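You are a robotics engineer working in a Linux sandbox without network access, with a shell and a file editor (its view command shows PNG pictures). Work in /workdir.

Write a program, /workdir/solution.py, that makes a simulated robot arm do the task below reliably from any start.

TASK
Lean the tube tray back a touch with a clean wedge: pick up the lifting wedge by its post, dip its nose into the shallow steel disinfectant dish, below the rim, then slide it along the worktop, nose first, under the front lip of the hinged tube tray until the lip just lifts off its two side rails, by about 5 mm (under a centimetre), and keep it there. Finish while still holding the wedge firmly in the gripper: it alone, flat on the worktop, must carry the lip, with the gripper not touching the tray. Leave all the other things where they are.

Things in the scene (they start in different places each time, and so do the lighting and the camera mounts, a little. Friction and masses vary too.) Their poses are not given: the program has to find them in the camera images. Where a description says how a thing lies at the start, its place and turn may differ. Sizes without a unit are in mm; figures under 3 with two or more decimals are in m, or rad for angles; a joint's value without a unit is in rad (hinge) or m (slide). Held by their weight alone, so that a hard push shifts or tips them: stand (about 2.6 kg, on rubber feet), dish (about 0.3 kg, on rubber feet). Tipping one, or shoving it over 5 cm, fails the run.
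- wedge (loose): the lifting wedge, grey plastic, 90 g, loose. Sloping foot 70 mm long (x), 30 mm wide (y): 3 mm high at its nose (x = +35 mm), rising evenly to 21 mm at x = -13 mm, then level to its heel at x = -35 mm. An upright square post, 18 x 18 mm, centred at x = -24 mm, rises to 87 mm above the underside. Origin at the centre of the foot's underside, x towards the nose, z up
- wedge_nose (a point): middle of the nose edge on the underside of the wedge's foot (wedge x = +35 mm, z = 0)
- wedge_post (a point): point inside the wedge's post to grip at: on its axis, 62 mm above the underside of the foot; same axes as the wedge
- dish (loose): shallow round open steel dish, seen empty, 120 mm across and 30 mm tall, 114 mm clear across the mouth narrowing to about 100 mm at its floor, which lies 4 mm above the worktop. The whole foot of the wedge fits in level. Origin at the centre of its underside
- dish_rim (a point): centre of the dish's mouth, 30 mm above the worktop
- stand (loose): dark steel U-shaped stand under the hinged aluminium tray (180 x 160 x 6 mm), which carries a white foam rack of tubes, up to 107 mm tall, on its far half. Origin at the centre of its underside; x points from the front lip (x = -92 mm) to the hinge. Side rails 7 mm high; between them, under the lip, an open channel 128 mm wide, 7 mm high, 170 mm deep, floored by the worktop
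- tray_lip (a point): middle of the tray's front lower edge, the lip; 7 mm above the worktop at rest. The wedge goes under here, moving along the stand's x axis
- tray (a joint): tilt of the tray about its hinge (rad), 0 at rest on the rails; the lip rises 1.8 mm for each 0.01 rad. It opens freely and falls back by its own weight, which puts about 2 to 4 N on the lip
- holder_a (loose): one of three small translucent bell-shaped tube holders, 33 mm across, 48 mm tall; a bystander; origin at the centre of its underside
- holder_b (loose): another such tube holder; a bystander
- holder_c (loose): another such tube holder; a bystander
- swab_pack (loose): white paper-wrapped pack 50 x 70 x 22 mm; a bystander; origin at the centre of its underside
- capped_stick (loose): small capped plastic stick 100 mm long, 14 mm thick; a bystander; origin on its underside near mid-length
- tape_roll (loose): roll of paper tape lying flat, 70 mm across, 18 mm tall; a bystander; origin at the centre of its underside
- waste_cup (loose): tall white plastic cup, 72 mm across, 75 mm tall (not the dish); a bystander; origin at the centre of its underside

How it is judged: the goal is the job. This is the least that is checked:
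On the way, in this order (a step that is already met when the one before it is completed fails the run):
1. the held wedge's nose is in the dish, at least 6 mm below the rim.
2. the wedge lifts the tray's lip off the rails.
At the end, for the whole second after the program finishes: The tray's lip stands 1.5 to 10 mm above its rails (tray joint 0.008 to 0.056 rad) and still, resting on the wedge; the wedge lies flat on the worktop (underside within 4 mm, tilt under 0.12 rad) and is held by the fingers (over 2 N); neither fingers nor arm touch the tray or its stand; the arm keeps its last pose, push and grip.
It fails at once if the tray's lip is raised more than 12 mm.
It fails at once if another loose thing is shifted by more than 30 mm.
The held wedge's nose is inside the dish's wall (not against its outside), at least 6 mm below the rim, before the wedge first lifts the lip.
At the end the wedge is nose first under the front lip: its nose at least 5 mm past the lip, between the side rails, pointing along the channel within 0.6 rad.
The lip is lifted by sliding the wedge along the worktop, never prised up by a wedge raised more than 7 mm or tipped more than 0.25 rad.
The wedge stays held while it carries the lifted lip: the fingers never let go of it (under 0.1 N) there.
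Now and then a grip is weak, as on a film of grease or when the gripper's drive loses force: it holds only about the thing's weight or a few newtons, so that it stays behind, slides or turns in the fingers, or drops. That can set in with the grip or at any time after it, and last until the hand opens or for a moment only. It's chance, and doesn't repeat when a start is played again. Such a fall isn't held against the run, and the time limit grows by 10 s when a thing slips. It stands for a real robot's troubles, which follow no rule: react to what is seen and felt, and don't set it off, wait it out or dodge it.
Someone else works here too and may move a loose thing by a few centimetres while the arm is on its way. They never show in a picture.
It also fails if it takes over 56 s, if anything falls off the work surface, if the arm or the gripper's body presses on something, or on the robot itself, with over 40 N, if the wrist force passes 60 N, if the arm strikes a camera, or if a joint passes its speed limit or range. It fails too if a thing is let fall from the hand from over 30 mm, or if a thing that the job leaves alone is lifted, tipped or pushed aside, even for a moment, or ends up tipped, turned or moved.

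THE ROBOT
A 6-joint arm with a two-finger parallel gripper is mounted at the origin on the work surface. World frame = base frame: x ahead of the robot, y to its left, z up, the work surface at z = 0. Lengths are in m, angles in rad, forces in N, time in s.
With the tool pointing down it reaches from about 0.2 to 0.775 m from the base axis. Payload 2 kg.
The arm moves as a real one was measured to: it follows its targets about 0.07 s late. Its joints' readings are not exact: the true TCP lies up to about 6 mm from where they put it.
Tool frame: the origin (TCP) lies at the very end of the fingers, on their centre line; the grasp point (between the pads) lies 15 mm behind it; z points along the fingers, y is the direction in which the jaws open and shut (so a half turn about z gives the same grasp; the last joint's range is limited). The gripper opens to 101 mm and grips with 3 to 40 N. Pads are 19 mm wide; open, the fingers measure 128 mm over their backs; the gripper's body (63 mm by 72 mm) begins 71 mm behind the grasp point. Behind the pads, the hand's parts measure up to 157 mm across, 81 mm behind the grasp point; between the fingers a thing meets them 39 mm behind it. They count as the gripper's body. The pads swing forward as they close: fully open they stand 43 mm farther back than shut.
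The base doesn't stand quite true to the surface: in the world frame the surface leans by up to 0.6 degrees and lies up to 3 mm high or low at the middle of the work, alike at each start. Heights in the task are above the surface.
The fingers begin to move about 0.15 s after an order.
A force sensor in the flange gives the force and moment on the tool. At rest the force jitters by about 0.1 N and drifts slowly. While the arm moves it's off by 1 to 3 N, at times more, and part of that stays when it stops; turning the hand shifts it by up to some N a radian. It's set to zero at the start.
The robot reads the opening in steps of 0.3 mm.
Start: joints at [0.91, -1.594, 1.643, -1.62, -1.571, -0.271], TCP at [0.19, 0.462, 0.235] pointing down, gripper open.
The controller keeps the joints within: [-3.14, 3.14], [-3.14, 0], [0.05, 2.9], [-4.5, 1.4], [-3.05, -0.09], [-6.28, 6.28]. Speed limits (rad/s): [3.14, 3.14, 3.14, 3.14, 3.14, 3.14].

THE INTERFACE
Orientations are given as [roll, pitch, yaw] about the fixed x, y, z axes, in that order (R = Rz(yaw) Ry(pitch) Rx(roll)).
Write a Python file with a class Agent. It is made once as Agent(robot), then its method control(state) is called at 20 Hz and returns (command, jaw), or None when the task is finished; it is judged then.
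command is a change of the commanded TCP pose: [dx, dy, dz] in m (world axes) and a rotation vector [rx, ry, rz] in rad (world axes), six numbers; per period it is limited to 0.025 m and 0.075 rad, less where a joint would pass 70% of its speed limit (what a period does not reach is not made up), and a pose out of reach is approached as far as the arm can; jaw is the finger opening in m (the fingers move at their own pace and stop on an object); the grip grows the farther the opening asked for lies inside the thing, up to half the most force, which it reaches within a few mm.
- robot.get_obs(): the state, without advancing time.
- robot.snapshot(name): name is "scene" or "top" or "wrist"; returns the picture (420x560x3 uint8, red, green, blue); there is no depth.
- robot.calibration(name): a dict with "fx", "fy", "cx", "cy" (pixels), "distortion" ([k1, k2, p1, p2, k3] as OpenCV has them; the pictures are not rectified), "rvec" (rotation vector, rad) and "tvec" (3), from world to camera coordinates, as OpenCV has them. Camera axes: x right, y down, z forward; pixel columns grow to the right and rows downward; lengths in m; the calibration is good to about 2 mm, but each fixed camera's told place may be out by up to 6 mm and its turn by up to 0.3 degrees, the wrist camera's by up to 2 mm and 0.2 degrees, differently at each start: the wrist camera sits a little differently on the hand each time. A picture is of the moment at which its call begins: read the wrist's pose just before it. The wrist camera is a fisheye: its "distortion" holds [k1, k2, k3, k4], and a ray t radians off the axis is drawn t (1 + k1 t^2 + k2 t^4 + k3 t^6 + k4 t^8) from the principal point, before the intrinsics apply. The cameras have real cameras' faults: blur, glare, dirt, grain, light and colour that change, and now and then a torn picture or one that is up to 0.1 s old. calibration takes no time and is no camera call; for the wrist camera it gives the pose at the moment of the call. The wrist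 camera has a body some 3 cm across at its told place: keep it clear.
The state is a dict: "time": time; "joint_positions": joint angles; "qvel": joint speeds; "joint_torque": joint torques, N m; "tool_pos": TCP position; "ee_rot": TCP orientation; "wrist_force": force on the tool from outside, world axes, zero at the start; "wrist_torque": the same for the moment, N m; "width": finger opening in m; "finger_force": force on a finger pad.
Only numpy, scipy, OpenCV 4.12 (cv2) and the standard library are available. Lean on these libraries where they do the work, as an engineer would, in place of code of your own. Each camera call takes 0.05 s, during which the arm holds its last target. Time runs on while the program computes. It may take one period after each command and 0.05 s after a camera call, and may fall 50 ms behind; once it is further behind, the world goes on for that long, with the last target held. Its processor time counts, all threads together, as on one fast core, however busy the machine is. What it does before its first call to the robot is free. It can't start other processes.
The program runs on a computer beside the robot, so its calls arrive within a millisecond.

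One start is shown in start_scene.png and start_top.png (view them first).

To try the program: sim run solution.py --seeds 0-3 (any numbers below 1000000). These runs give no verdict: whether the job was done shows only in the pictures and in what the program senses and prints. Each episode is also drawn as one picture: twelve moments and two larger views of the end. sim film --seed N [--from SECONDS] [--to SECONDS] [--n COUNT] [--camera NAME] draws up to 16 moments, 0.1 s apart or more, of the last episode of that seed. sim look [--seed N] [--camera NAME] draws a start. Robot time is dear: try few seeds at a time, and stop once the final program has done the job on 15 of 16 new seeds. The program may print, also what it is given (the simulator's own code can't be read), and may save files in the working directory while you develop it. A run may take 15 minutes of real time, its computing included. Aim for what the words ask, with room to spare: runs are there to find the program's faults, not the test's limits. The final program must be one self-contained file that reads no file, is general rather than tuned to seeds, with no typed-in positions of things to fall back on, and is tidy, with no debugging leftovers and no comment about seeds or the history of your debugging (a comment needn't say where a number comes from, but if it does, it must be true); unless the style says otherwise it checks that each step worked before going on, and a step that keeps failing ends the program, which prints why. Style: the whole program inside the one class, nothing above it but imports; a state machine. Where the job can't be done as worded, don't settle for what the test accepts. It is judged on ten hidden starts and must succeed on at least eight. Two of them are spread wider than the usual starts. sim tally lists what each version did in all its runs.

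View /workdir/start_scene.png

View /workdir/start_top.png

```bash
cd /workdir; ls -la; sim --help; sim run --help; sim look --help; sim film --help; nproc; python3 -V
```

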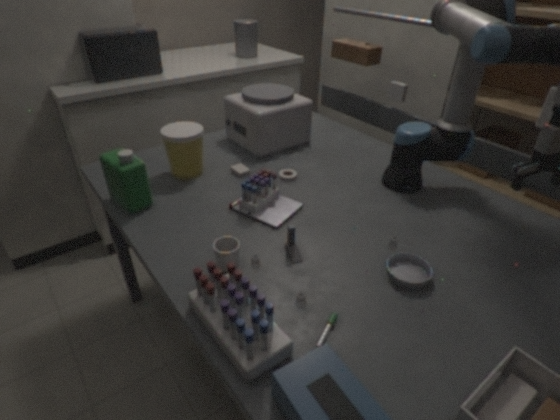

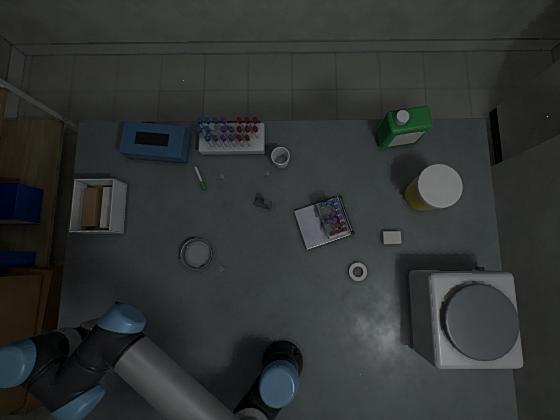

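```text
total 592
drwxr-xr-x  3 agent agent   4096 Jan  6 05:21 .
drwxr-xr-x 23 root  root    4096 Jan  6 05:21 ..
drwxr-xr-x  2 agent agent   4096 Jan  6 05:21 pics
-rw-r--r--  1 agent agent 328755 Jan  1  1970 start_scene.png
-rw-r--r--  1 agent agent 258286 Jan  1  1970 start_top.png
usage: sim [-h] {run,look,film,tally} ...

positional arguments:
  {run,look,film,tally}

options:
  -h, --help            show this help message and exit
usage: sim run [-h] [--seeds SEEDS] [--film] program

positional arguments:
  program

options:
  -h, --help     show this help message and exit
  --seeds SEEDS
  --film
usage: sim look [-h] [--seed SEED] [--camera CAMERA]

options:
  -h, --help       show this help message and exit
  --seed SEED
  --camera CAMERA
usage: sim film [-h] [--seed SEED] [--from START] [--to STOP] [--n N]
                [--camera CAMERA]

options:
  -h, --help       show this help message and exit
  --seed SEED
  --from START
  --to STOP
  --n N
  --camera CAMERA
4
Python 3.13.15
```

```bash
cd /workdir; for s in 0 1 2 3; do sim look --seed $s --camera top; done; sim look --seed 0 --camera wrist; sim look --seed 0; ls -la pics; sim tally
```

```text
picture: /workdir/pics/look_1.png
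picture: /workdir/pics/look_2.png
picture: /workdir/pics/look_3.png
picture: /workdir/pics/look_4.png
picture: /workdir/pics/look_5.png
picture: /workdir/pics/look_6.png
total 1908
drwxr-xr-x 2 agent agent   4096 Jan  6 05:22 .
drwxr-xr-x 3 agent agent   4096 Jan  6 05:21 ..
-rw-r--r-- 1 agent agent 261981 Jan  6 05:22 look_1.png
-rw-r--r-- 1 agent agent 262898 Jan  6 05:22 look_2.png
-rw-r--r-- 1 agent agent 399613 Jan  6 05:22 look_3.png
-rw-r--r-- 1 agent agent 303575 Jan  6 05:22 look_4.png
-rw-r--r-- 1 agent agent 372809 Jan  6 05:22 look_5.png
-rw-r--r-- 1 agent agent 330836 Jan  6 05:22 look_6.png
no runs yet
```

```bash
cd /workdir; for s in 4 5 6 7 8 9 10 11; do sim look --seed $s --camera top; done; python3 -c "
import cv2,numpy as np
im=[cv2.imread(f'pics/look_{i}.png') for i in [1,2,3,4,7,8,9,10,11,12,13,14]]
print(im[0].shape)
cv2.imwrite('m.png',np.vstack([np.hstack(im[i:i+3]) for i in range(0,12,3)]))
"
```

View /workdir/m.png

View /workdir/pics/look_5.png

```text
picture: /workdir/pics/look_7.png
picture: /workdir/pics/look_8.png
picture: /workdir/pics/look_9.png
picture: /workdir/pics/look_10.png
picture: /workdir/pics/look_11.png
picture: /workdir/pics/look_12.png
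picture: /workdir/pics/look_13.png
picture: /workdir/pics/look_14.png
(420, 560, 3)
```

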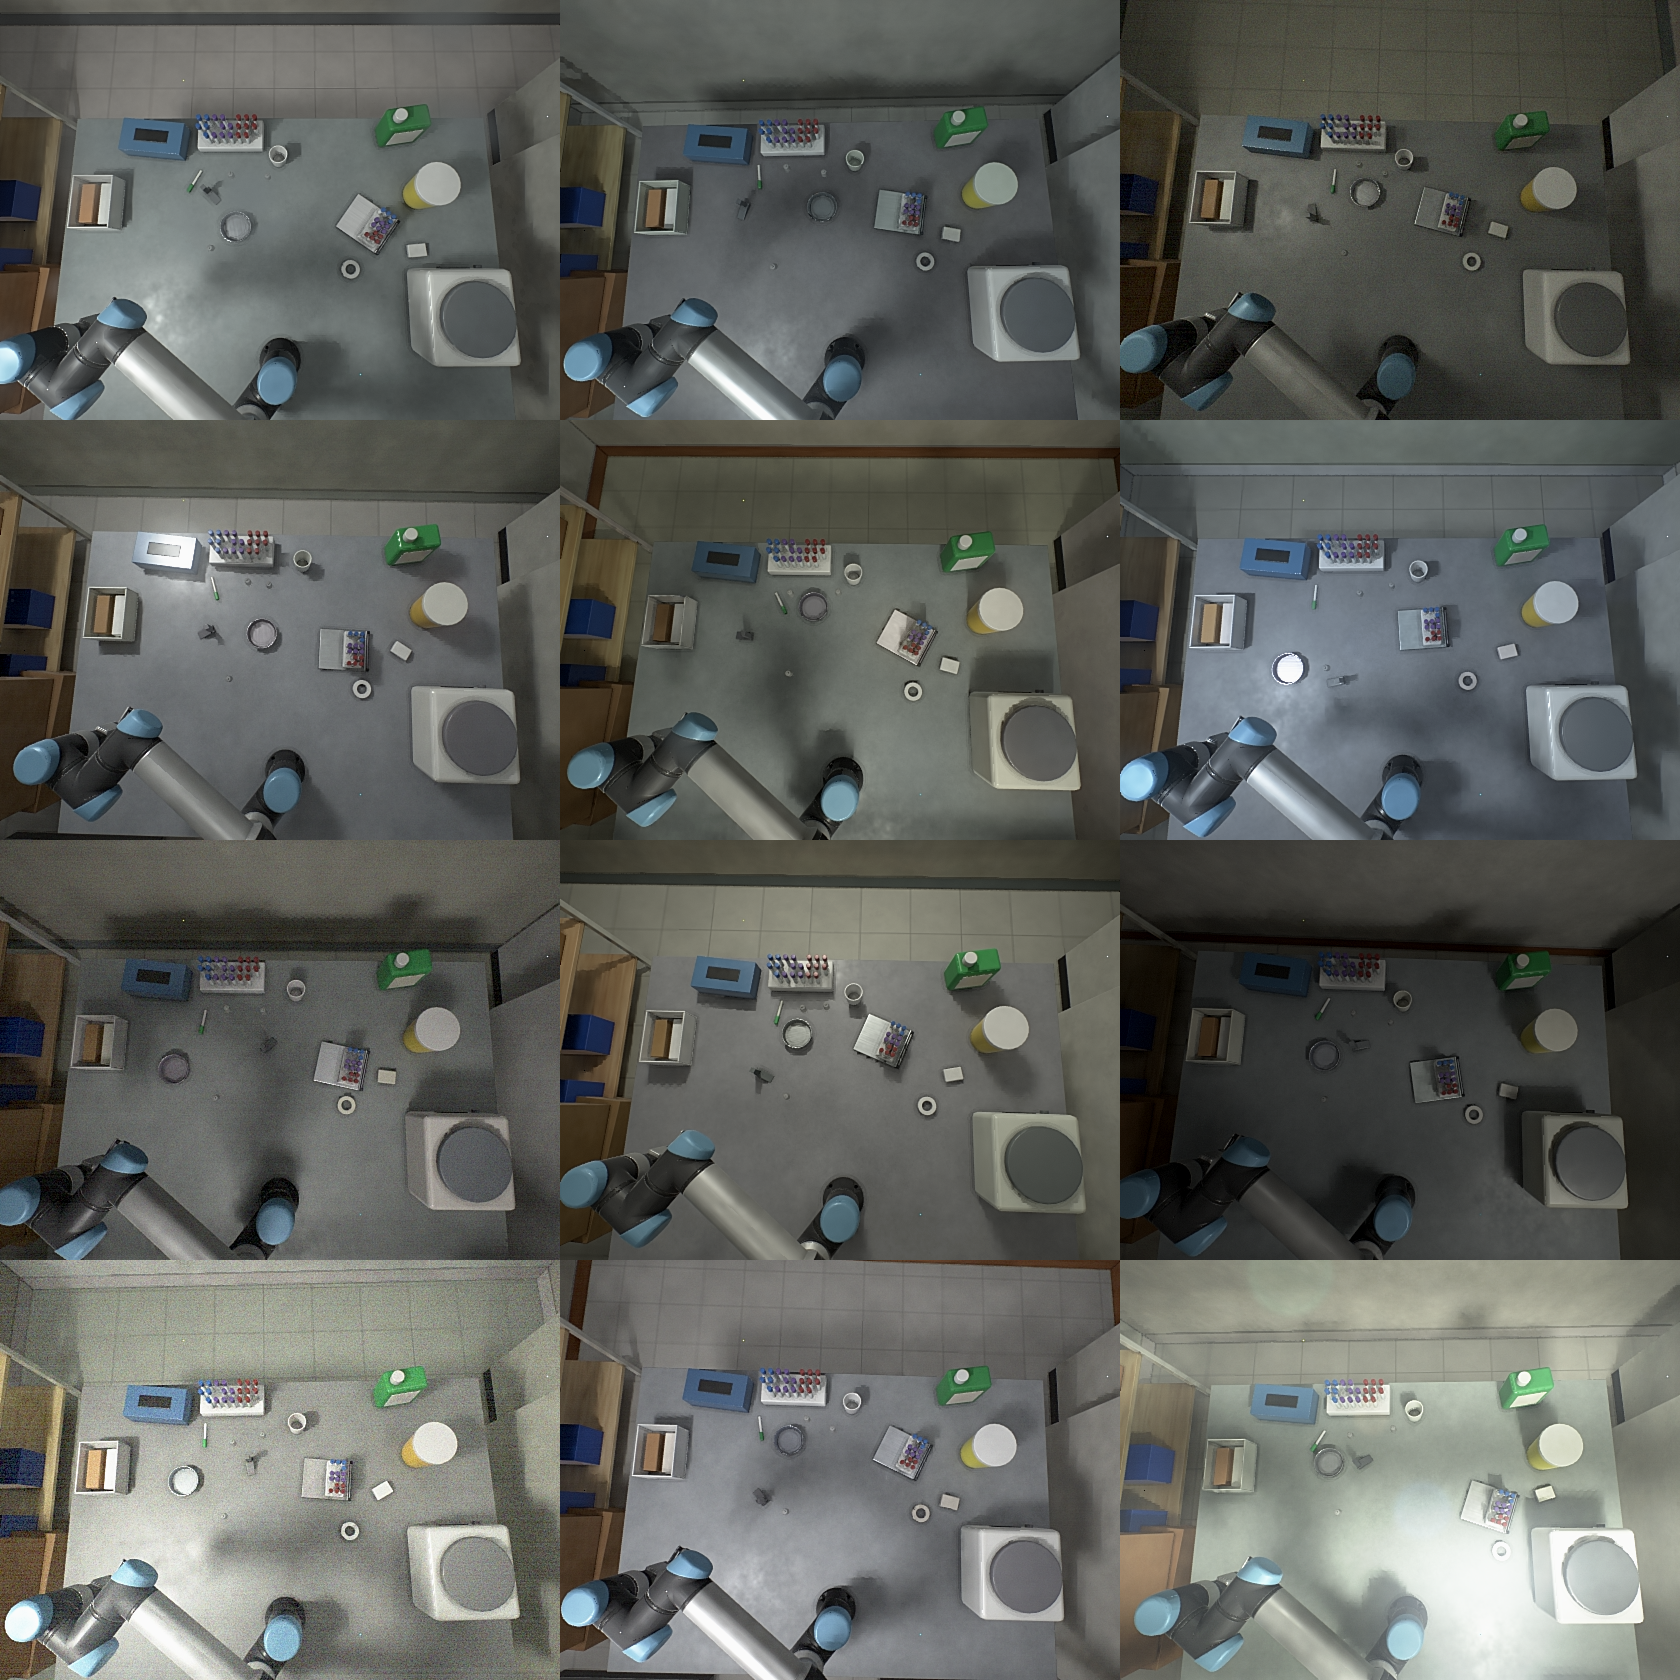

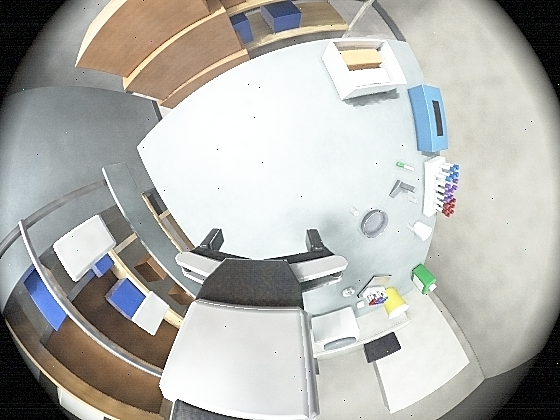

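```bash
cd /workdir; mkdir -p d; cat > probe.py <<'E'
import numpy as np, cv2, pickle, time, os
from scipy.spatial.transform import Rotation as Ro
class Agent:
    def __init__(s, robot):
        s.r=robot; s.log=[]; s.g=s.run()
    def snap(s,n,tag):
        o=s.r.get_obs(); c=s.r.calibration(n); im=s.r.snapshot(n)
        s.log.append((tag,n,o,c,im))
    def go(s,p,R,jaw=0.1):
        while True:
            d=p-s.p; w=Ro.from_matrix(R@s.R.T).as_rotvec()
            k=max(np.linalg.norm(d)/0.015,np.linalg.norm(w)/0.06,1)
            s.p=s.p+d/k; s.R=Ro.from_rotvec(w/k).as_matrix()@s.R
            yield np.r_[d/k,w/k],jaw
            if k==1: break
        for i in range(6): yield np.zeros(6),jaw
    def run(s):
        o=s.r.get_obs(); print(o)
        s.p=np.array(o['tool_pos']); e=np.array(o['ee_rot']); s.R=Ro.from_euler('xyz',e).as_matrix() if e.size==3 else e.reshape(3,3)
        for n in ['top','scene','wrist']:
            print(n,s.r.calibration(n))
            for i in range(3): s.snap(n,'start')
        def Rd(y): return Ro.from_euler('xyz',[np.pi,0,y]).as_matrix()
        for i,(p,y) in enumerate([((.4,.2,.16),np.pi),((.45,.05,.16),np.pi),((.45,-.1,.16),np.pi/2)]):
            yield from s.go(np.array(p),Rd(y))
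            print(s.r.get_obs()['joint_positions'])
            s.snap('wrist',f'p{i}');s.snap('wrist',f'p{i}')
        for j in [0.05,0.018,0.0]:
            for i in range(15):
                yield np.zeros(6),j
                print(round(s.r.get_obs()['width'],4),end=' ')
            s.snap('wrist',f'j{j}')
        k=len(os.listdir('d'))
        pickle.dump(s.log,open(f'd/probe{k}.pkl','wb'))
    def control(s,st):
        return next(s.g,None)
E
sim run probe.py --seeds 0; ls d pics
```

```text
seed 0: ran (8.9 s)
  peaks (forces smoothed over 0.04 s; joint_speed as a share of its limit): {'wrist_N': 3.29, 'joint_speed': 0.53}
  printed:
    {'time': 0.0, 'joint_positions': array([ 0.909696, -1.5939  ,  1.643424, -1.6203  , -1.5708  , -0.27132 ]), 'qvel': array([ 1.11943069e-03, -6.85985595e-04, -2.14835321e-03, -8.58070073e-04,
           -1.75795766e-03, -2.16495203e-05]), 'joint_torque': array([-1.41312053e-01, -2.09686164e+01, -2.25566360e+01, -2.43048433e+00,
           -4.04311244e-04,  1.71105157e-03]), 'tool_pos': array([0.18998597, 0.46248299, 0.23498207]), 'ee_rot': array([-3.14159074e+00,  2.05676309e-05,  1.18101600e+00]), 'wrist_force': array([0., 0., 0.]), 'wrist_torque': array([-6.89360063e-05, -9.69951632e-04,  5.86733829e-04]), 'finger_force': 0.0, 'width': 0.100804}
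    top {'fx': 303.81750000000005, 'fy': 303.81750000000005, 'cx': 294.9816666666666, 'cy': 212.74916666666667, 'distortion': array([0., 0., 0., 0., 0.]), 'rvec': array([ 2.13966444, -2.15397495,  0.17195768]), 'tvec': array([-0.0532726 ,  0.54503267,  1.12724871])}
    scene {'fx': 376.075, 'fy': 375.90000000000003, 'cx': 280.375, 'cy': 209.85, 'distortion': array([-0.028 ,  0.0185,  0.    ,  0.    ,  0.    ]), 'rvec': array([ 0.83438816,  2.41431516, -1.22757551]), 'tvec': array([ 0.43610825, -0.12155795,  1.44282327])}
    wrist {'fx': 133.4375, 'fy': 133.17499999999998, 'cx': 280.375, 'cy': 207.44375, 'distortion': array([ 0.1013, -0.0175,  0.    ,  0.    ]), 'rvec': array([-2.67686572,  0.52750605,  0.11293959]), 'tvec': array([-0.02171338,  0.37623878,  0.61374495])}
    [ 0.159252 -1.699632  1.933872 -1.804956 -1.570788 -2.982204]
    [-0.1899   -1.685424  1.921572 -1.806876 -1.570788 -3.331332]
    [-0.513648 -1.664616  1.903176 -1.809324 -1.570776 -2.084388]
    0.0998 0.0998 0.0998 0.097 0.0931 0.0884 0.0829 0.0766 0.0692 0.0616 0.0533 0.0501 0.0501 0.0501 0.0501 0.0501 0.0501 0.0501 0.045 0.0386 0.0322 0.0258 0.0195 0.0182 0.0179 0.0179 0.0179 0.0179 0.0179 0.0179 0.0179 0.0179 0.0179 0.0131 0.0067 0.0006 0.0 -0.0 -0.0 -0.0 -0.0 -0.0 -0.0 -0.0 -0.0 
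seed 0 drawn, picture: /workdir/pics/film_1_0.png
1 run
d:
probe0.pkl

pics:
film_1_0.png
look_1.png
look_10.png
look_11.png
look_12.png
look_13.png
look_14.png
look_2.png
look_3.png
look_4.png
look_5.png
look_6.png
look_7.png
look_8.png
look_9.png
```

```bash
cd /workdir; cat > v.py <<'E'
import pickle,cv2,numpy as np
from scipy.spatial.transform import Rotation as Ro
np.set_printoptions(precision=4,suppress=True)
L=pickle.load(open('d/probe0.pkl','rb'))
ims=[]
for tag,n,o,c,im in L:
    R=cv2.Rodrigues(c['rvec'])[0]; C=-R.T@c['tvec']
    Rt=Ro.from_euler('xyz',o['ee_rot']).as_matrix()
    print(tag,n,o['time'],C,o['tool_pos'],o['wrist_force'])
    if n=='wrist': print(Rt.T@(C-o['tool_pos']),(Rt.T@R.T).ravel())
    if n=='wrist': ims.append(im[...,::-1])
s=[cv2.resize(ims[i],None,fx=1.5,fy=1.5,interpolation=cv2.INTER_CUBIC) for i in [3,5,7,10]]
cv2.imwrite('m.png',np.vstack([np.hstack(s[:2]),np.hstack(s[2:])]))
E
python3 v.py
```

View /workdir/m.png

View /workdir/pics/film_1_0.png

```text
start top 0.0 [ 0.3687 -0.0461  1.1969] [0.19   0.4625 0.235 ] [0. 0. 0.]
start top 0.05 [ 0.3687 -0.0461  1.1969] [0.19   0.4625 0.235 ] [-0.0249 -0.0111 -0.0021]
start top 0.1 [ 0.3687 -0.0461  1.1969] [0.19   0.4625 0.235 ] [-0.0071 -0.1074  0.0432]
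start scene 0.15 [1.1168 0.6969 0.7442] [0.19   0.4625 0.235 ] [-0.016   0.0768 -0.0561]
start scene 0.2 [1.1168 0.6969 0.7442] [0.19   0.4625 0.235 ] [-0.1993 -0.0599 -0.2022]
start scene 0.25 [1.1168 0.6969 0.7442] [0.19   0.4625 0.235 ] [-0.1056 -0.1749  0.0095]
start wrist 0.3 [0.2455 0.5407 0.4075] [0.19   0.4625 0.235 ] [-0.095  -0.0136 -0.0594]
[ 0.0934  0.0216 -0.1725] [ 0.0006 -0.9135 -0.4069  1.      0.0007 -0.0003  0.0005 -0.4069  0.9135]
start wrist 0.35 [0.2455 0.5407 0.4075] [0.19   0.4625 0.235 ] [0.0591 0.141  0.031 ]
[ 0.0934  0.0216 -0.1726] [ 0.0006 -0.9135 -0.4069  1.      0.0007 -0.0003  0.0005 -0.4069  0.9135]
start wrist 0.4 [0.2455 0.5407 0.4075] [0.19   0.4625 0.235 ] [0.0412 0.0395 0.0526]
[ 0.0934  0.0216 -0.1725] [ 0.0005 -0.9135 -0.4069  1.      0.0007 -0.0003  0.0006 -0.4069  0.9135]
p0 wrist 2.4 [0.3066 0.2216 0.3326] [0.4  0.2  0.16] [-11.657   -9.871   -0.5926]
[ 0.0934  0.0216 -0.1726] [ 0.0005 -0.9135 -0.4069  1.      0.0007 -0.0003  0.0005 -0.4069  0.9135]
p0 wrist 2.45 [0.3066 0.2216 0.3326] [0.4  0.2  0.16] [-11.7116  -9.9182  -0.6152]
[ 0.0934  0.0216 -0.1726] [ 0.0005 -0.9135 -0.4069  1.      0.0007 -0.0003  0.0005 -0.4069  0.9135]
p1 wrist 3.35 [0.3566 0.0716 0.3326] [0.45 0.05 0.16] [-11.0248 -10.7998  -0.2354]
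[ 0.0934  0.0216 -0.1726] [ 0.0006 -0.9135 -0.4069  1.      0.0007 -0.0003  0.0006 -0.4069  0.9135]
p1 wrist 3.4 [0.3566 0.0716 0.3326] [0.45 0.05 0.16] [-11.0783 -10.7789  -0.412 ]
[ 0.0934  0.0216 -0.1726] [ 0.0006 -0.9135 -0.4069  1.      0.0007 -0.0003  0.0006 -0.4069  0.9135]
p2 wrist 5.1 [ 0.4716 -0.0066  0.3326] [ 0.45 -0.1   0.16] [-3.994  0.544 -0.808]
[ 0.0934  0.0216 -0.1726] [ 0.0006 -0.9135 -0.4069  1.      0.0007 -0.0003  0.0005 -0.4069  0.9135]
p2 wrist 5.15 [ 0.4716 -0.0066  0.3326] [ 0.45 -0.1   0.16] [-4.0952  0.6012 -0.7763]
[ 0.0934  0.0216 -0.1725] [ 0.0005 -0.9135 -0.4069  1.      0.0007 -0.0003  0.0006 -0.4069  0.9135]
j0.05 wrist 5.95 [ 0.4716 -0.0066  0.3326] [ 0.45 -0.1   0.16] [-3.9406  0.4502 -0.687 ]
[ 0.0934  0.0216 -0.1725] [ 0.0005 -0.9135 -0.4069  1.      0.0007 -0.0003  0.0006 -0.4069  0.9135]
j0.018 wrist 6.75 [ 0.4716 -0.0066  0.3326] [ 0.45 -0.1   0.16] [-3.8804  0.6096 -0.4617]
[ 0.0934  0.0216 -0.1725] [ 0.0005 -0.9135 -0.4069  1.      0.0007 -0.0003  0.0006 -0.4069  0.9135]
j0.0 wrist 7.55 [ 0.4716 -0.0066  0.3326] [ 0.45 -0.1   0.16] [-4.0706  0.4896 -0.5747]
[ 0.0934  0.0216 -0.1726] [ 0.0006 -0.9135 -0.4069  1.      0.0007 -0.0003  0.0005 -0.4069  0.9135]
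```

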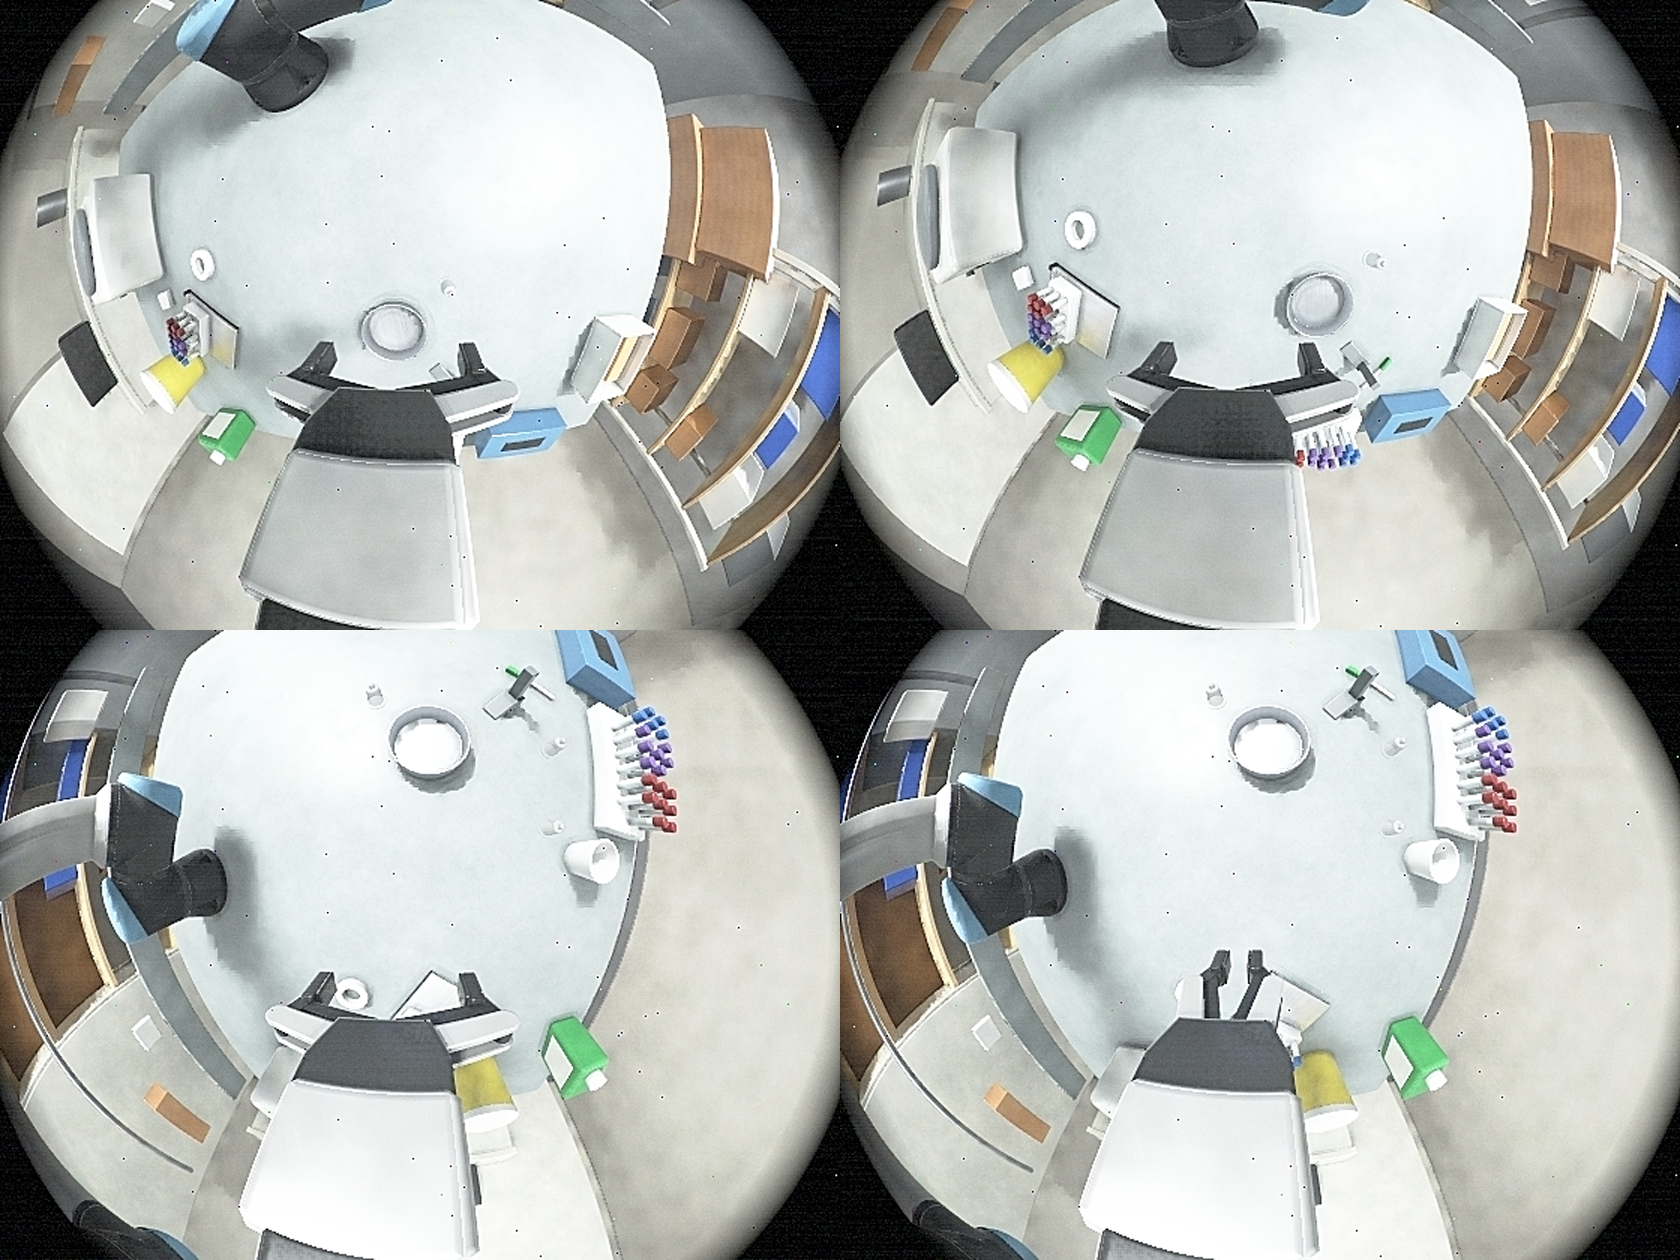

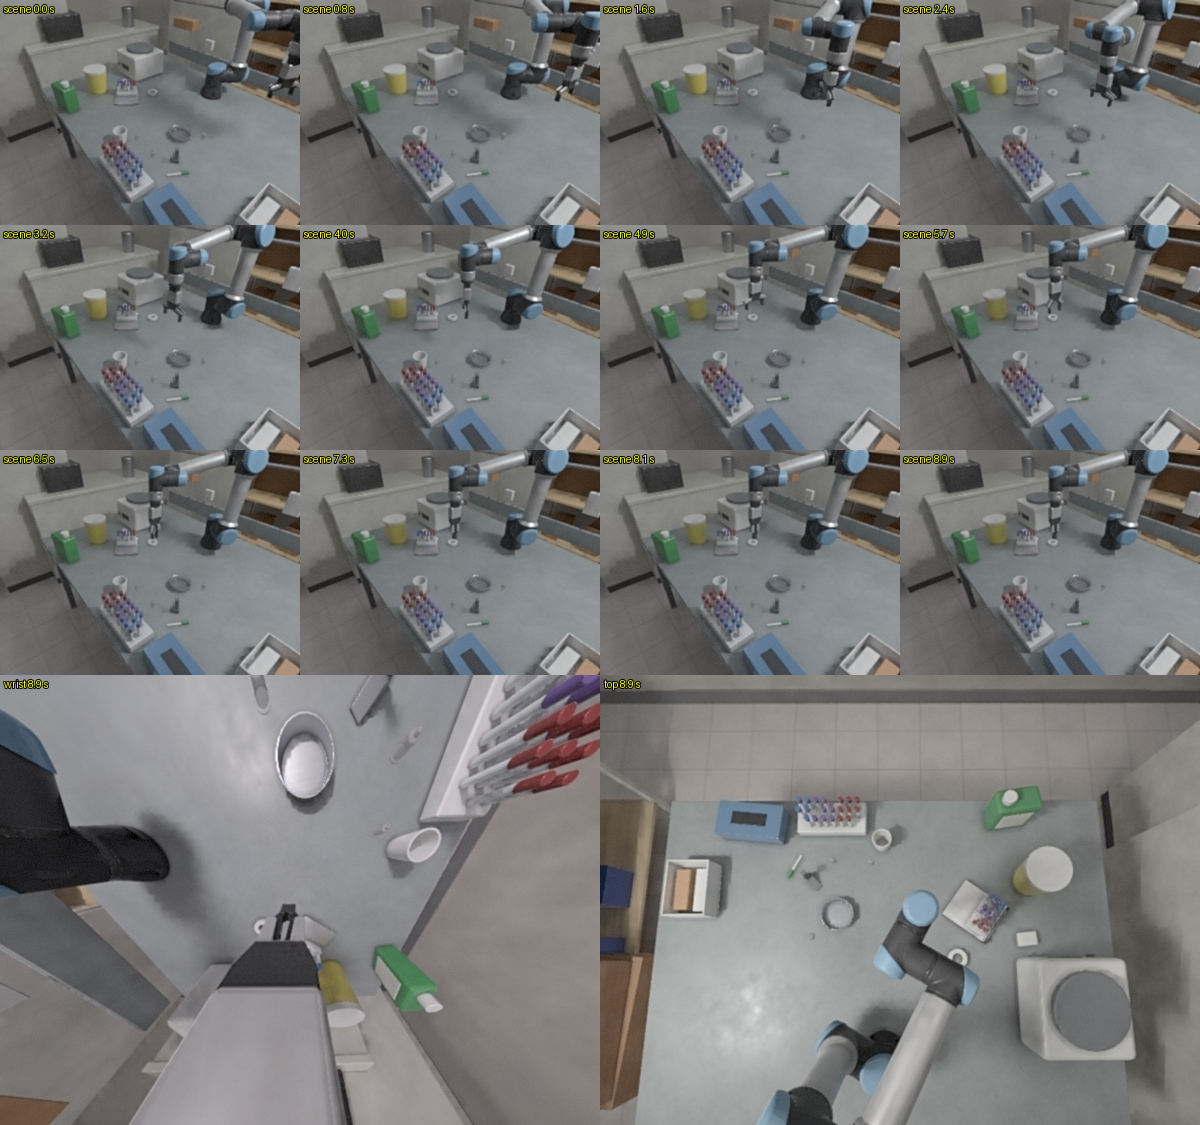

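```bash
cd /workdir; python3 - <<'E'
s=open('probe.py').read()
a=s.index("        for n in ['top'"); b=s.index("        k=len")
s=s[:a]+'''        for n in ['top','scene','wrist']:
            for i in range(4 if n!='wrist' else 2): s.snap(n,'start')
        def Rd(y): return Ro.from_euler('xyz',[np.pi,0,y]).as_matrix()
        for i,(p,y) in enumerate([((.33,.22,.15),.4),((.36,.02,.15),0)]):
            yield from s.go(np.array(p),Rd(y),0.05)
            for k in range(3): s.snap('wrist',f'p{i}')
'''+s[b:].replace("k=len(os.listdir('d'))","k=int(time.time()*10)%10000000").replace('d/probe','d/s')
s=s.replace("; print(o)","")
open('probe.py','w').write(s)
E
for s in 1 2 5 6 8 9 11 12; do sim run probe.py --seeds $s | head -1; mv d/s[0-9]*.pkl d/v$s.pkl; done; ls d
```

```text
seed 1: ran (4.4 s)
seed 2: ran (4.4 s)
seed 5: ran (4.4 s)
seed 6: ran (4.4 s)
seed 8: ran (4.4 s)
seed 9: ran (4.4 s)
seed 11: ran (4.4 s)
seed 12: ran (4.4 s)
probe0.pkl
v1.pkl
v11.pkl
v12.pkl
v2.pkl
v5.pkl
v6.pkl
v8.pkl
v9.pkl
```

```bash
cd /workdir; cat > u.py <<'E'
import pickle,cv2,numpy as np
from scipy.spatial.transform import Rotation as Ro
np.set_printoptions(precision=4,suppress=True,linewidth=150)
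def proj(n,c,P):
    R=cv2.Rodrigues(c['rvec'])[0]; q=P@R.T+c['tvec']; k=c['distortion']
    r=np.hypot(q[...,0],q[...,1])+1e-9
    if n=='wrist':
        t=np.arctan2(r,q[...,2]); s=t*(1+k[0]*t**2+k[1]*t**4)/r
    else:
        t=r/q[...,2]; s=(1+k[0]*t**2+k[1]*t**4)/q[...,2]
    return np.stack([c['fx']*s*q[...,0]+c['cx'],c['fy']*s*q[...,1]+c['cy']],-1)
def rect(n,c,im,x0=.75,y0=.45,res=.0016,h=330,w=560,z=0):
    X,Y=np.meshgrid(x0-res*np.arange(h),y0-res*np.arange(w),indexing='ij')
    uv=proj(n,c,np.stack([X,Y,X*0+z],-1)).astype('f4')
    return cv2.remap(im,uv,None,cv2.INTER_CUBIC)
E
cat > v.py <<'E'
from u import *
import sys
rows=[]
for s in sys.argv[1:]:
    L=pickle.load(open(f'd/v{s}.pkl','rb')); r=[]
    for key in [('start','top'),('start','scene'),('p0','wrist')]:
        S=[l for l in L if l[:2]==key]; im=np.mean([l[4] for l in S],0).astype('f4')
        a=rect(key[1],S[0][3],im)[...,::-1]; r.append(np.clip(a*min(3,max(1,130/np.median(a))),0,255))
    rows.append(np.hstack(r))
cv2.imwrite('m.png',np.vstack(rows).astype('u1'))
E
python3 v.py 1 2 5 6; cp m.png m2.png; python3 v.py 8 9 11 12
```

View /workdir/m2.png

View /workdir/m.png

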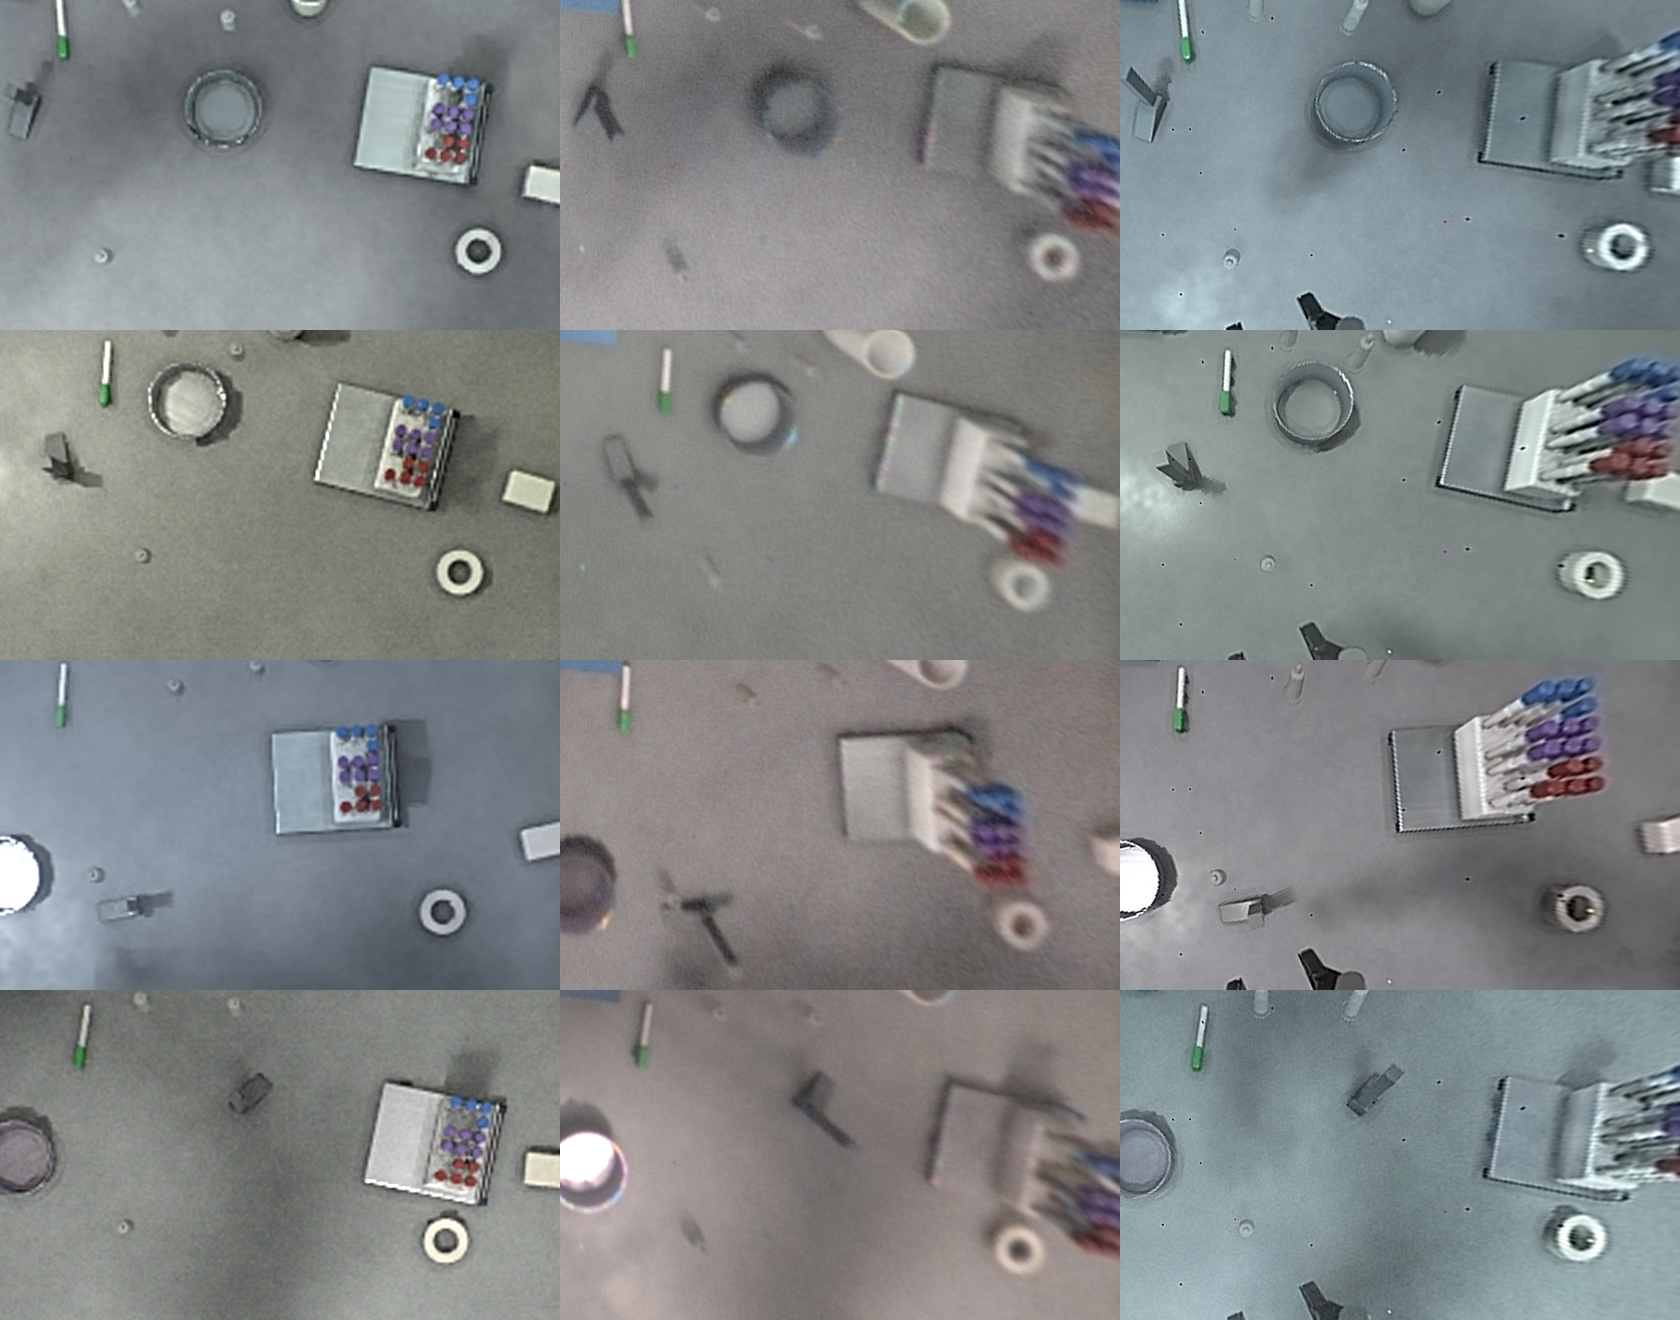

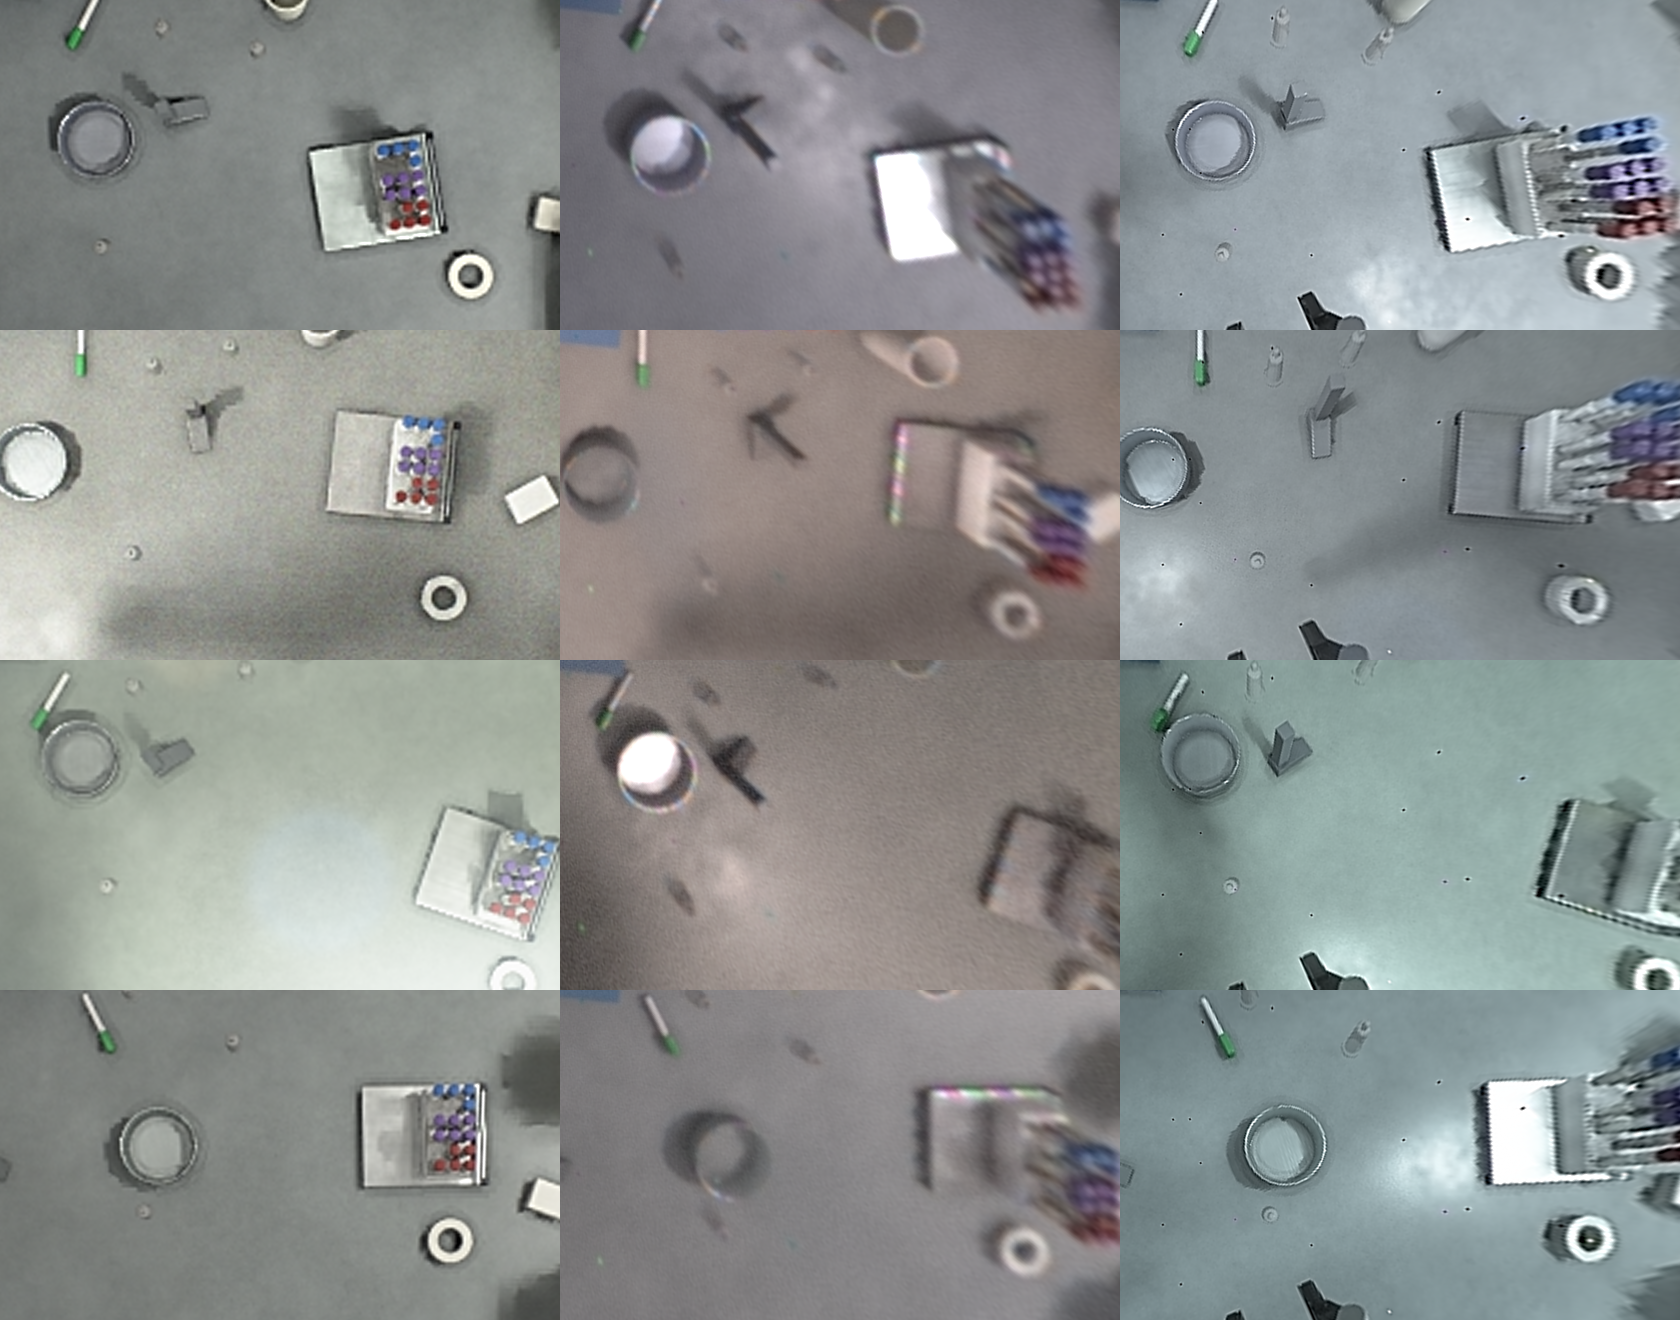

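```bash
cd /workdir; cat > v2.py <<'E'
from u import *
r=[]
for s in [5,9,8,2]:
    L=pickle.load(open(f'd/v{s}.pkl','rb'))
    S=[l for l in L if l[:2]==('p1','wrist')]; im=np.mean([l[4] for l in S],0).astype('u1')[...,::-1].copy()
    o,c=S[0][2:4]; Rt=Ro.from_euler('xyz',o['ee_rot']).as_matrix()
    R=cv2.Rodrigues(c['rvec'])[0]; C=-R.T@c['tvec'];print(Rt.T@(C-o['tool_pos']),Ro.from_matrix(Rt.T@R.T).as_euler('xyz',degrees=True),o['width'],c['cx'],c['fx'])
    r.append(cv2.resize(im[130:340,60:400],None,fx=2.5,fy=2.5,interpolation=cv2.INTER_CUBIC))
cv2.imwrite('m.png',np.vstack([np.hstack(r[:2]),np.hstack(r[2:])]))
E
python3 v2.py
```

View /workdir/m.png

```text
[ 0.0934  0.0216 -0.1726] [-24.0079  -0.0315  89.9686] 0.050083 280.375 133.4375
[ 0.0934  0.0216 -0.1725] [-24.0099  -0.0324  89.9692] 0.050083 280.375 133.4375
[ 0.0934  0.0216 -0.1725] [-24.0098  -0.0322  89.9679] 0.050083 280.375 133.4375
[ 0.0934  0.0216 -0.1725] [-24.0105  -0.0325  89.9672] 0.050083 280.375 133.4375
```

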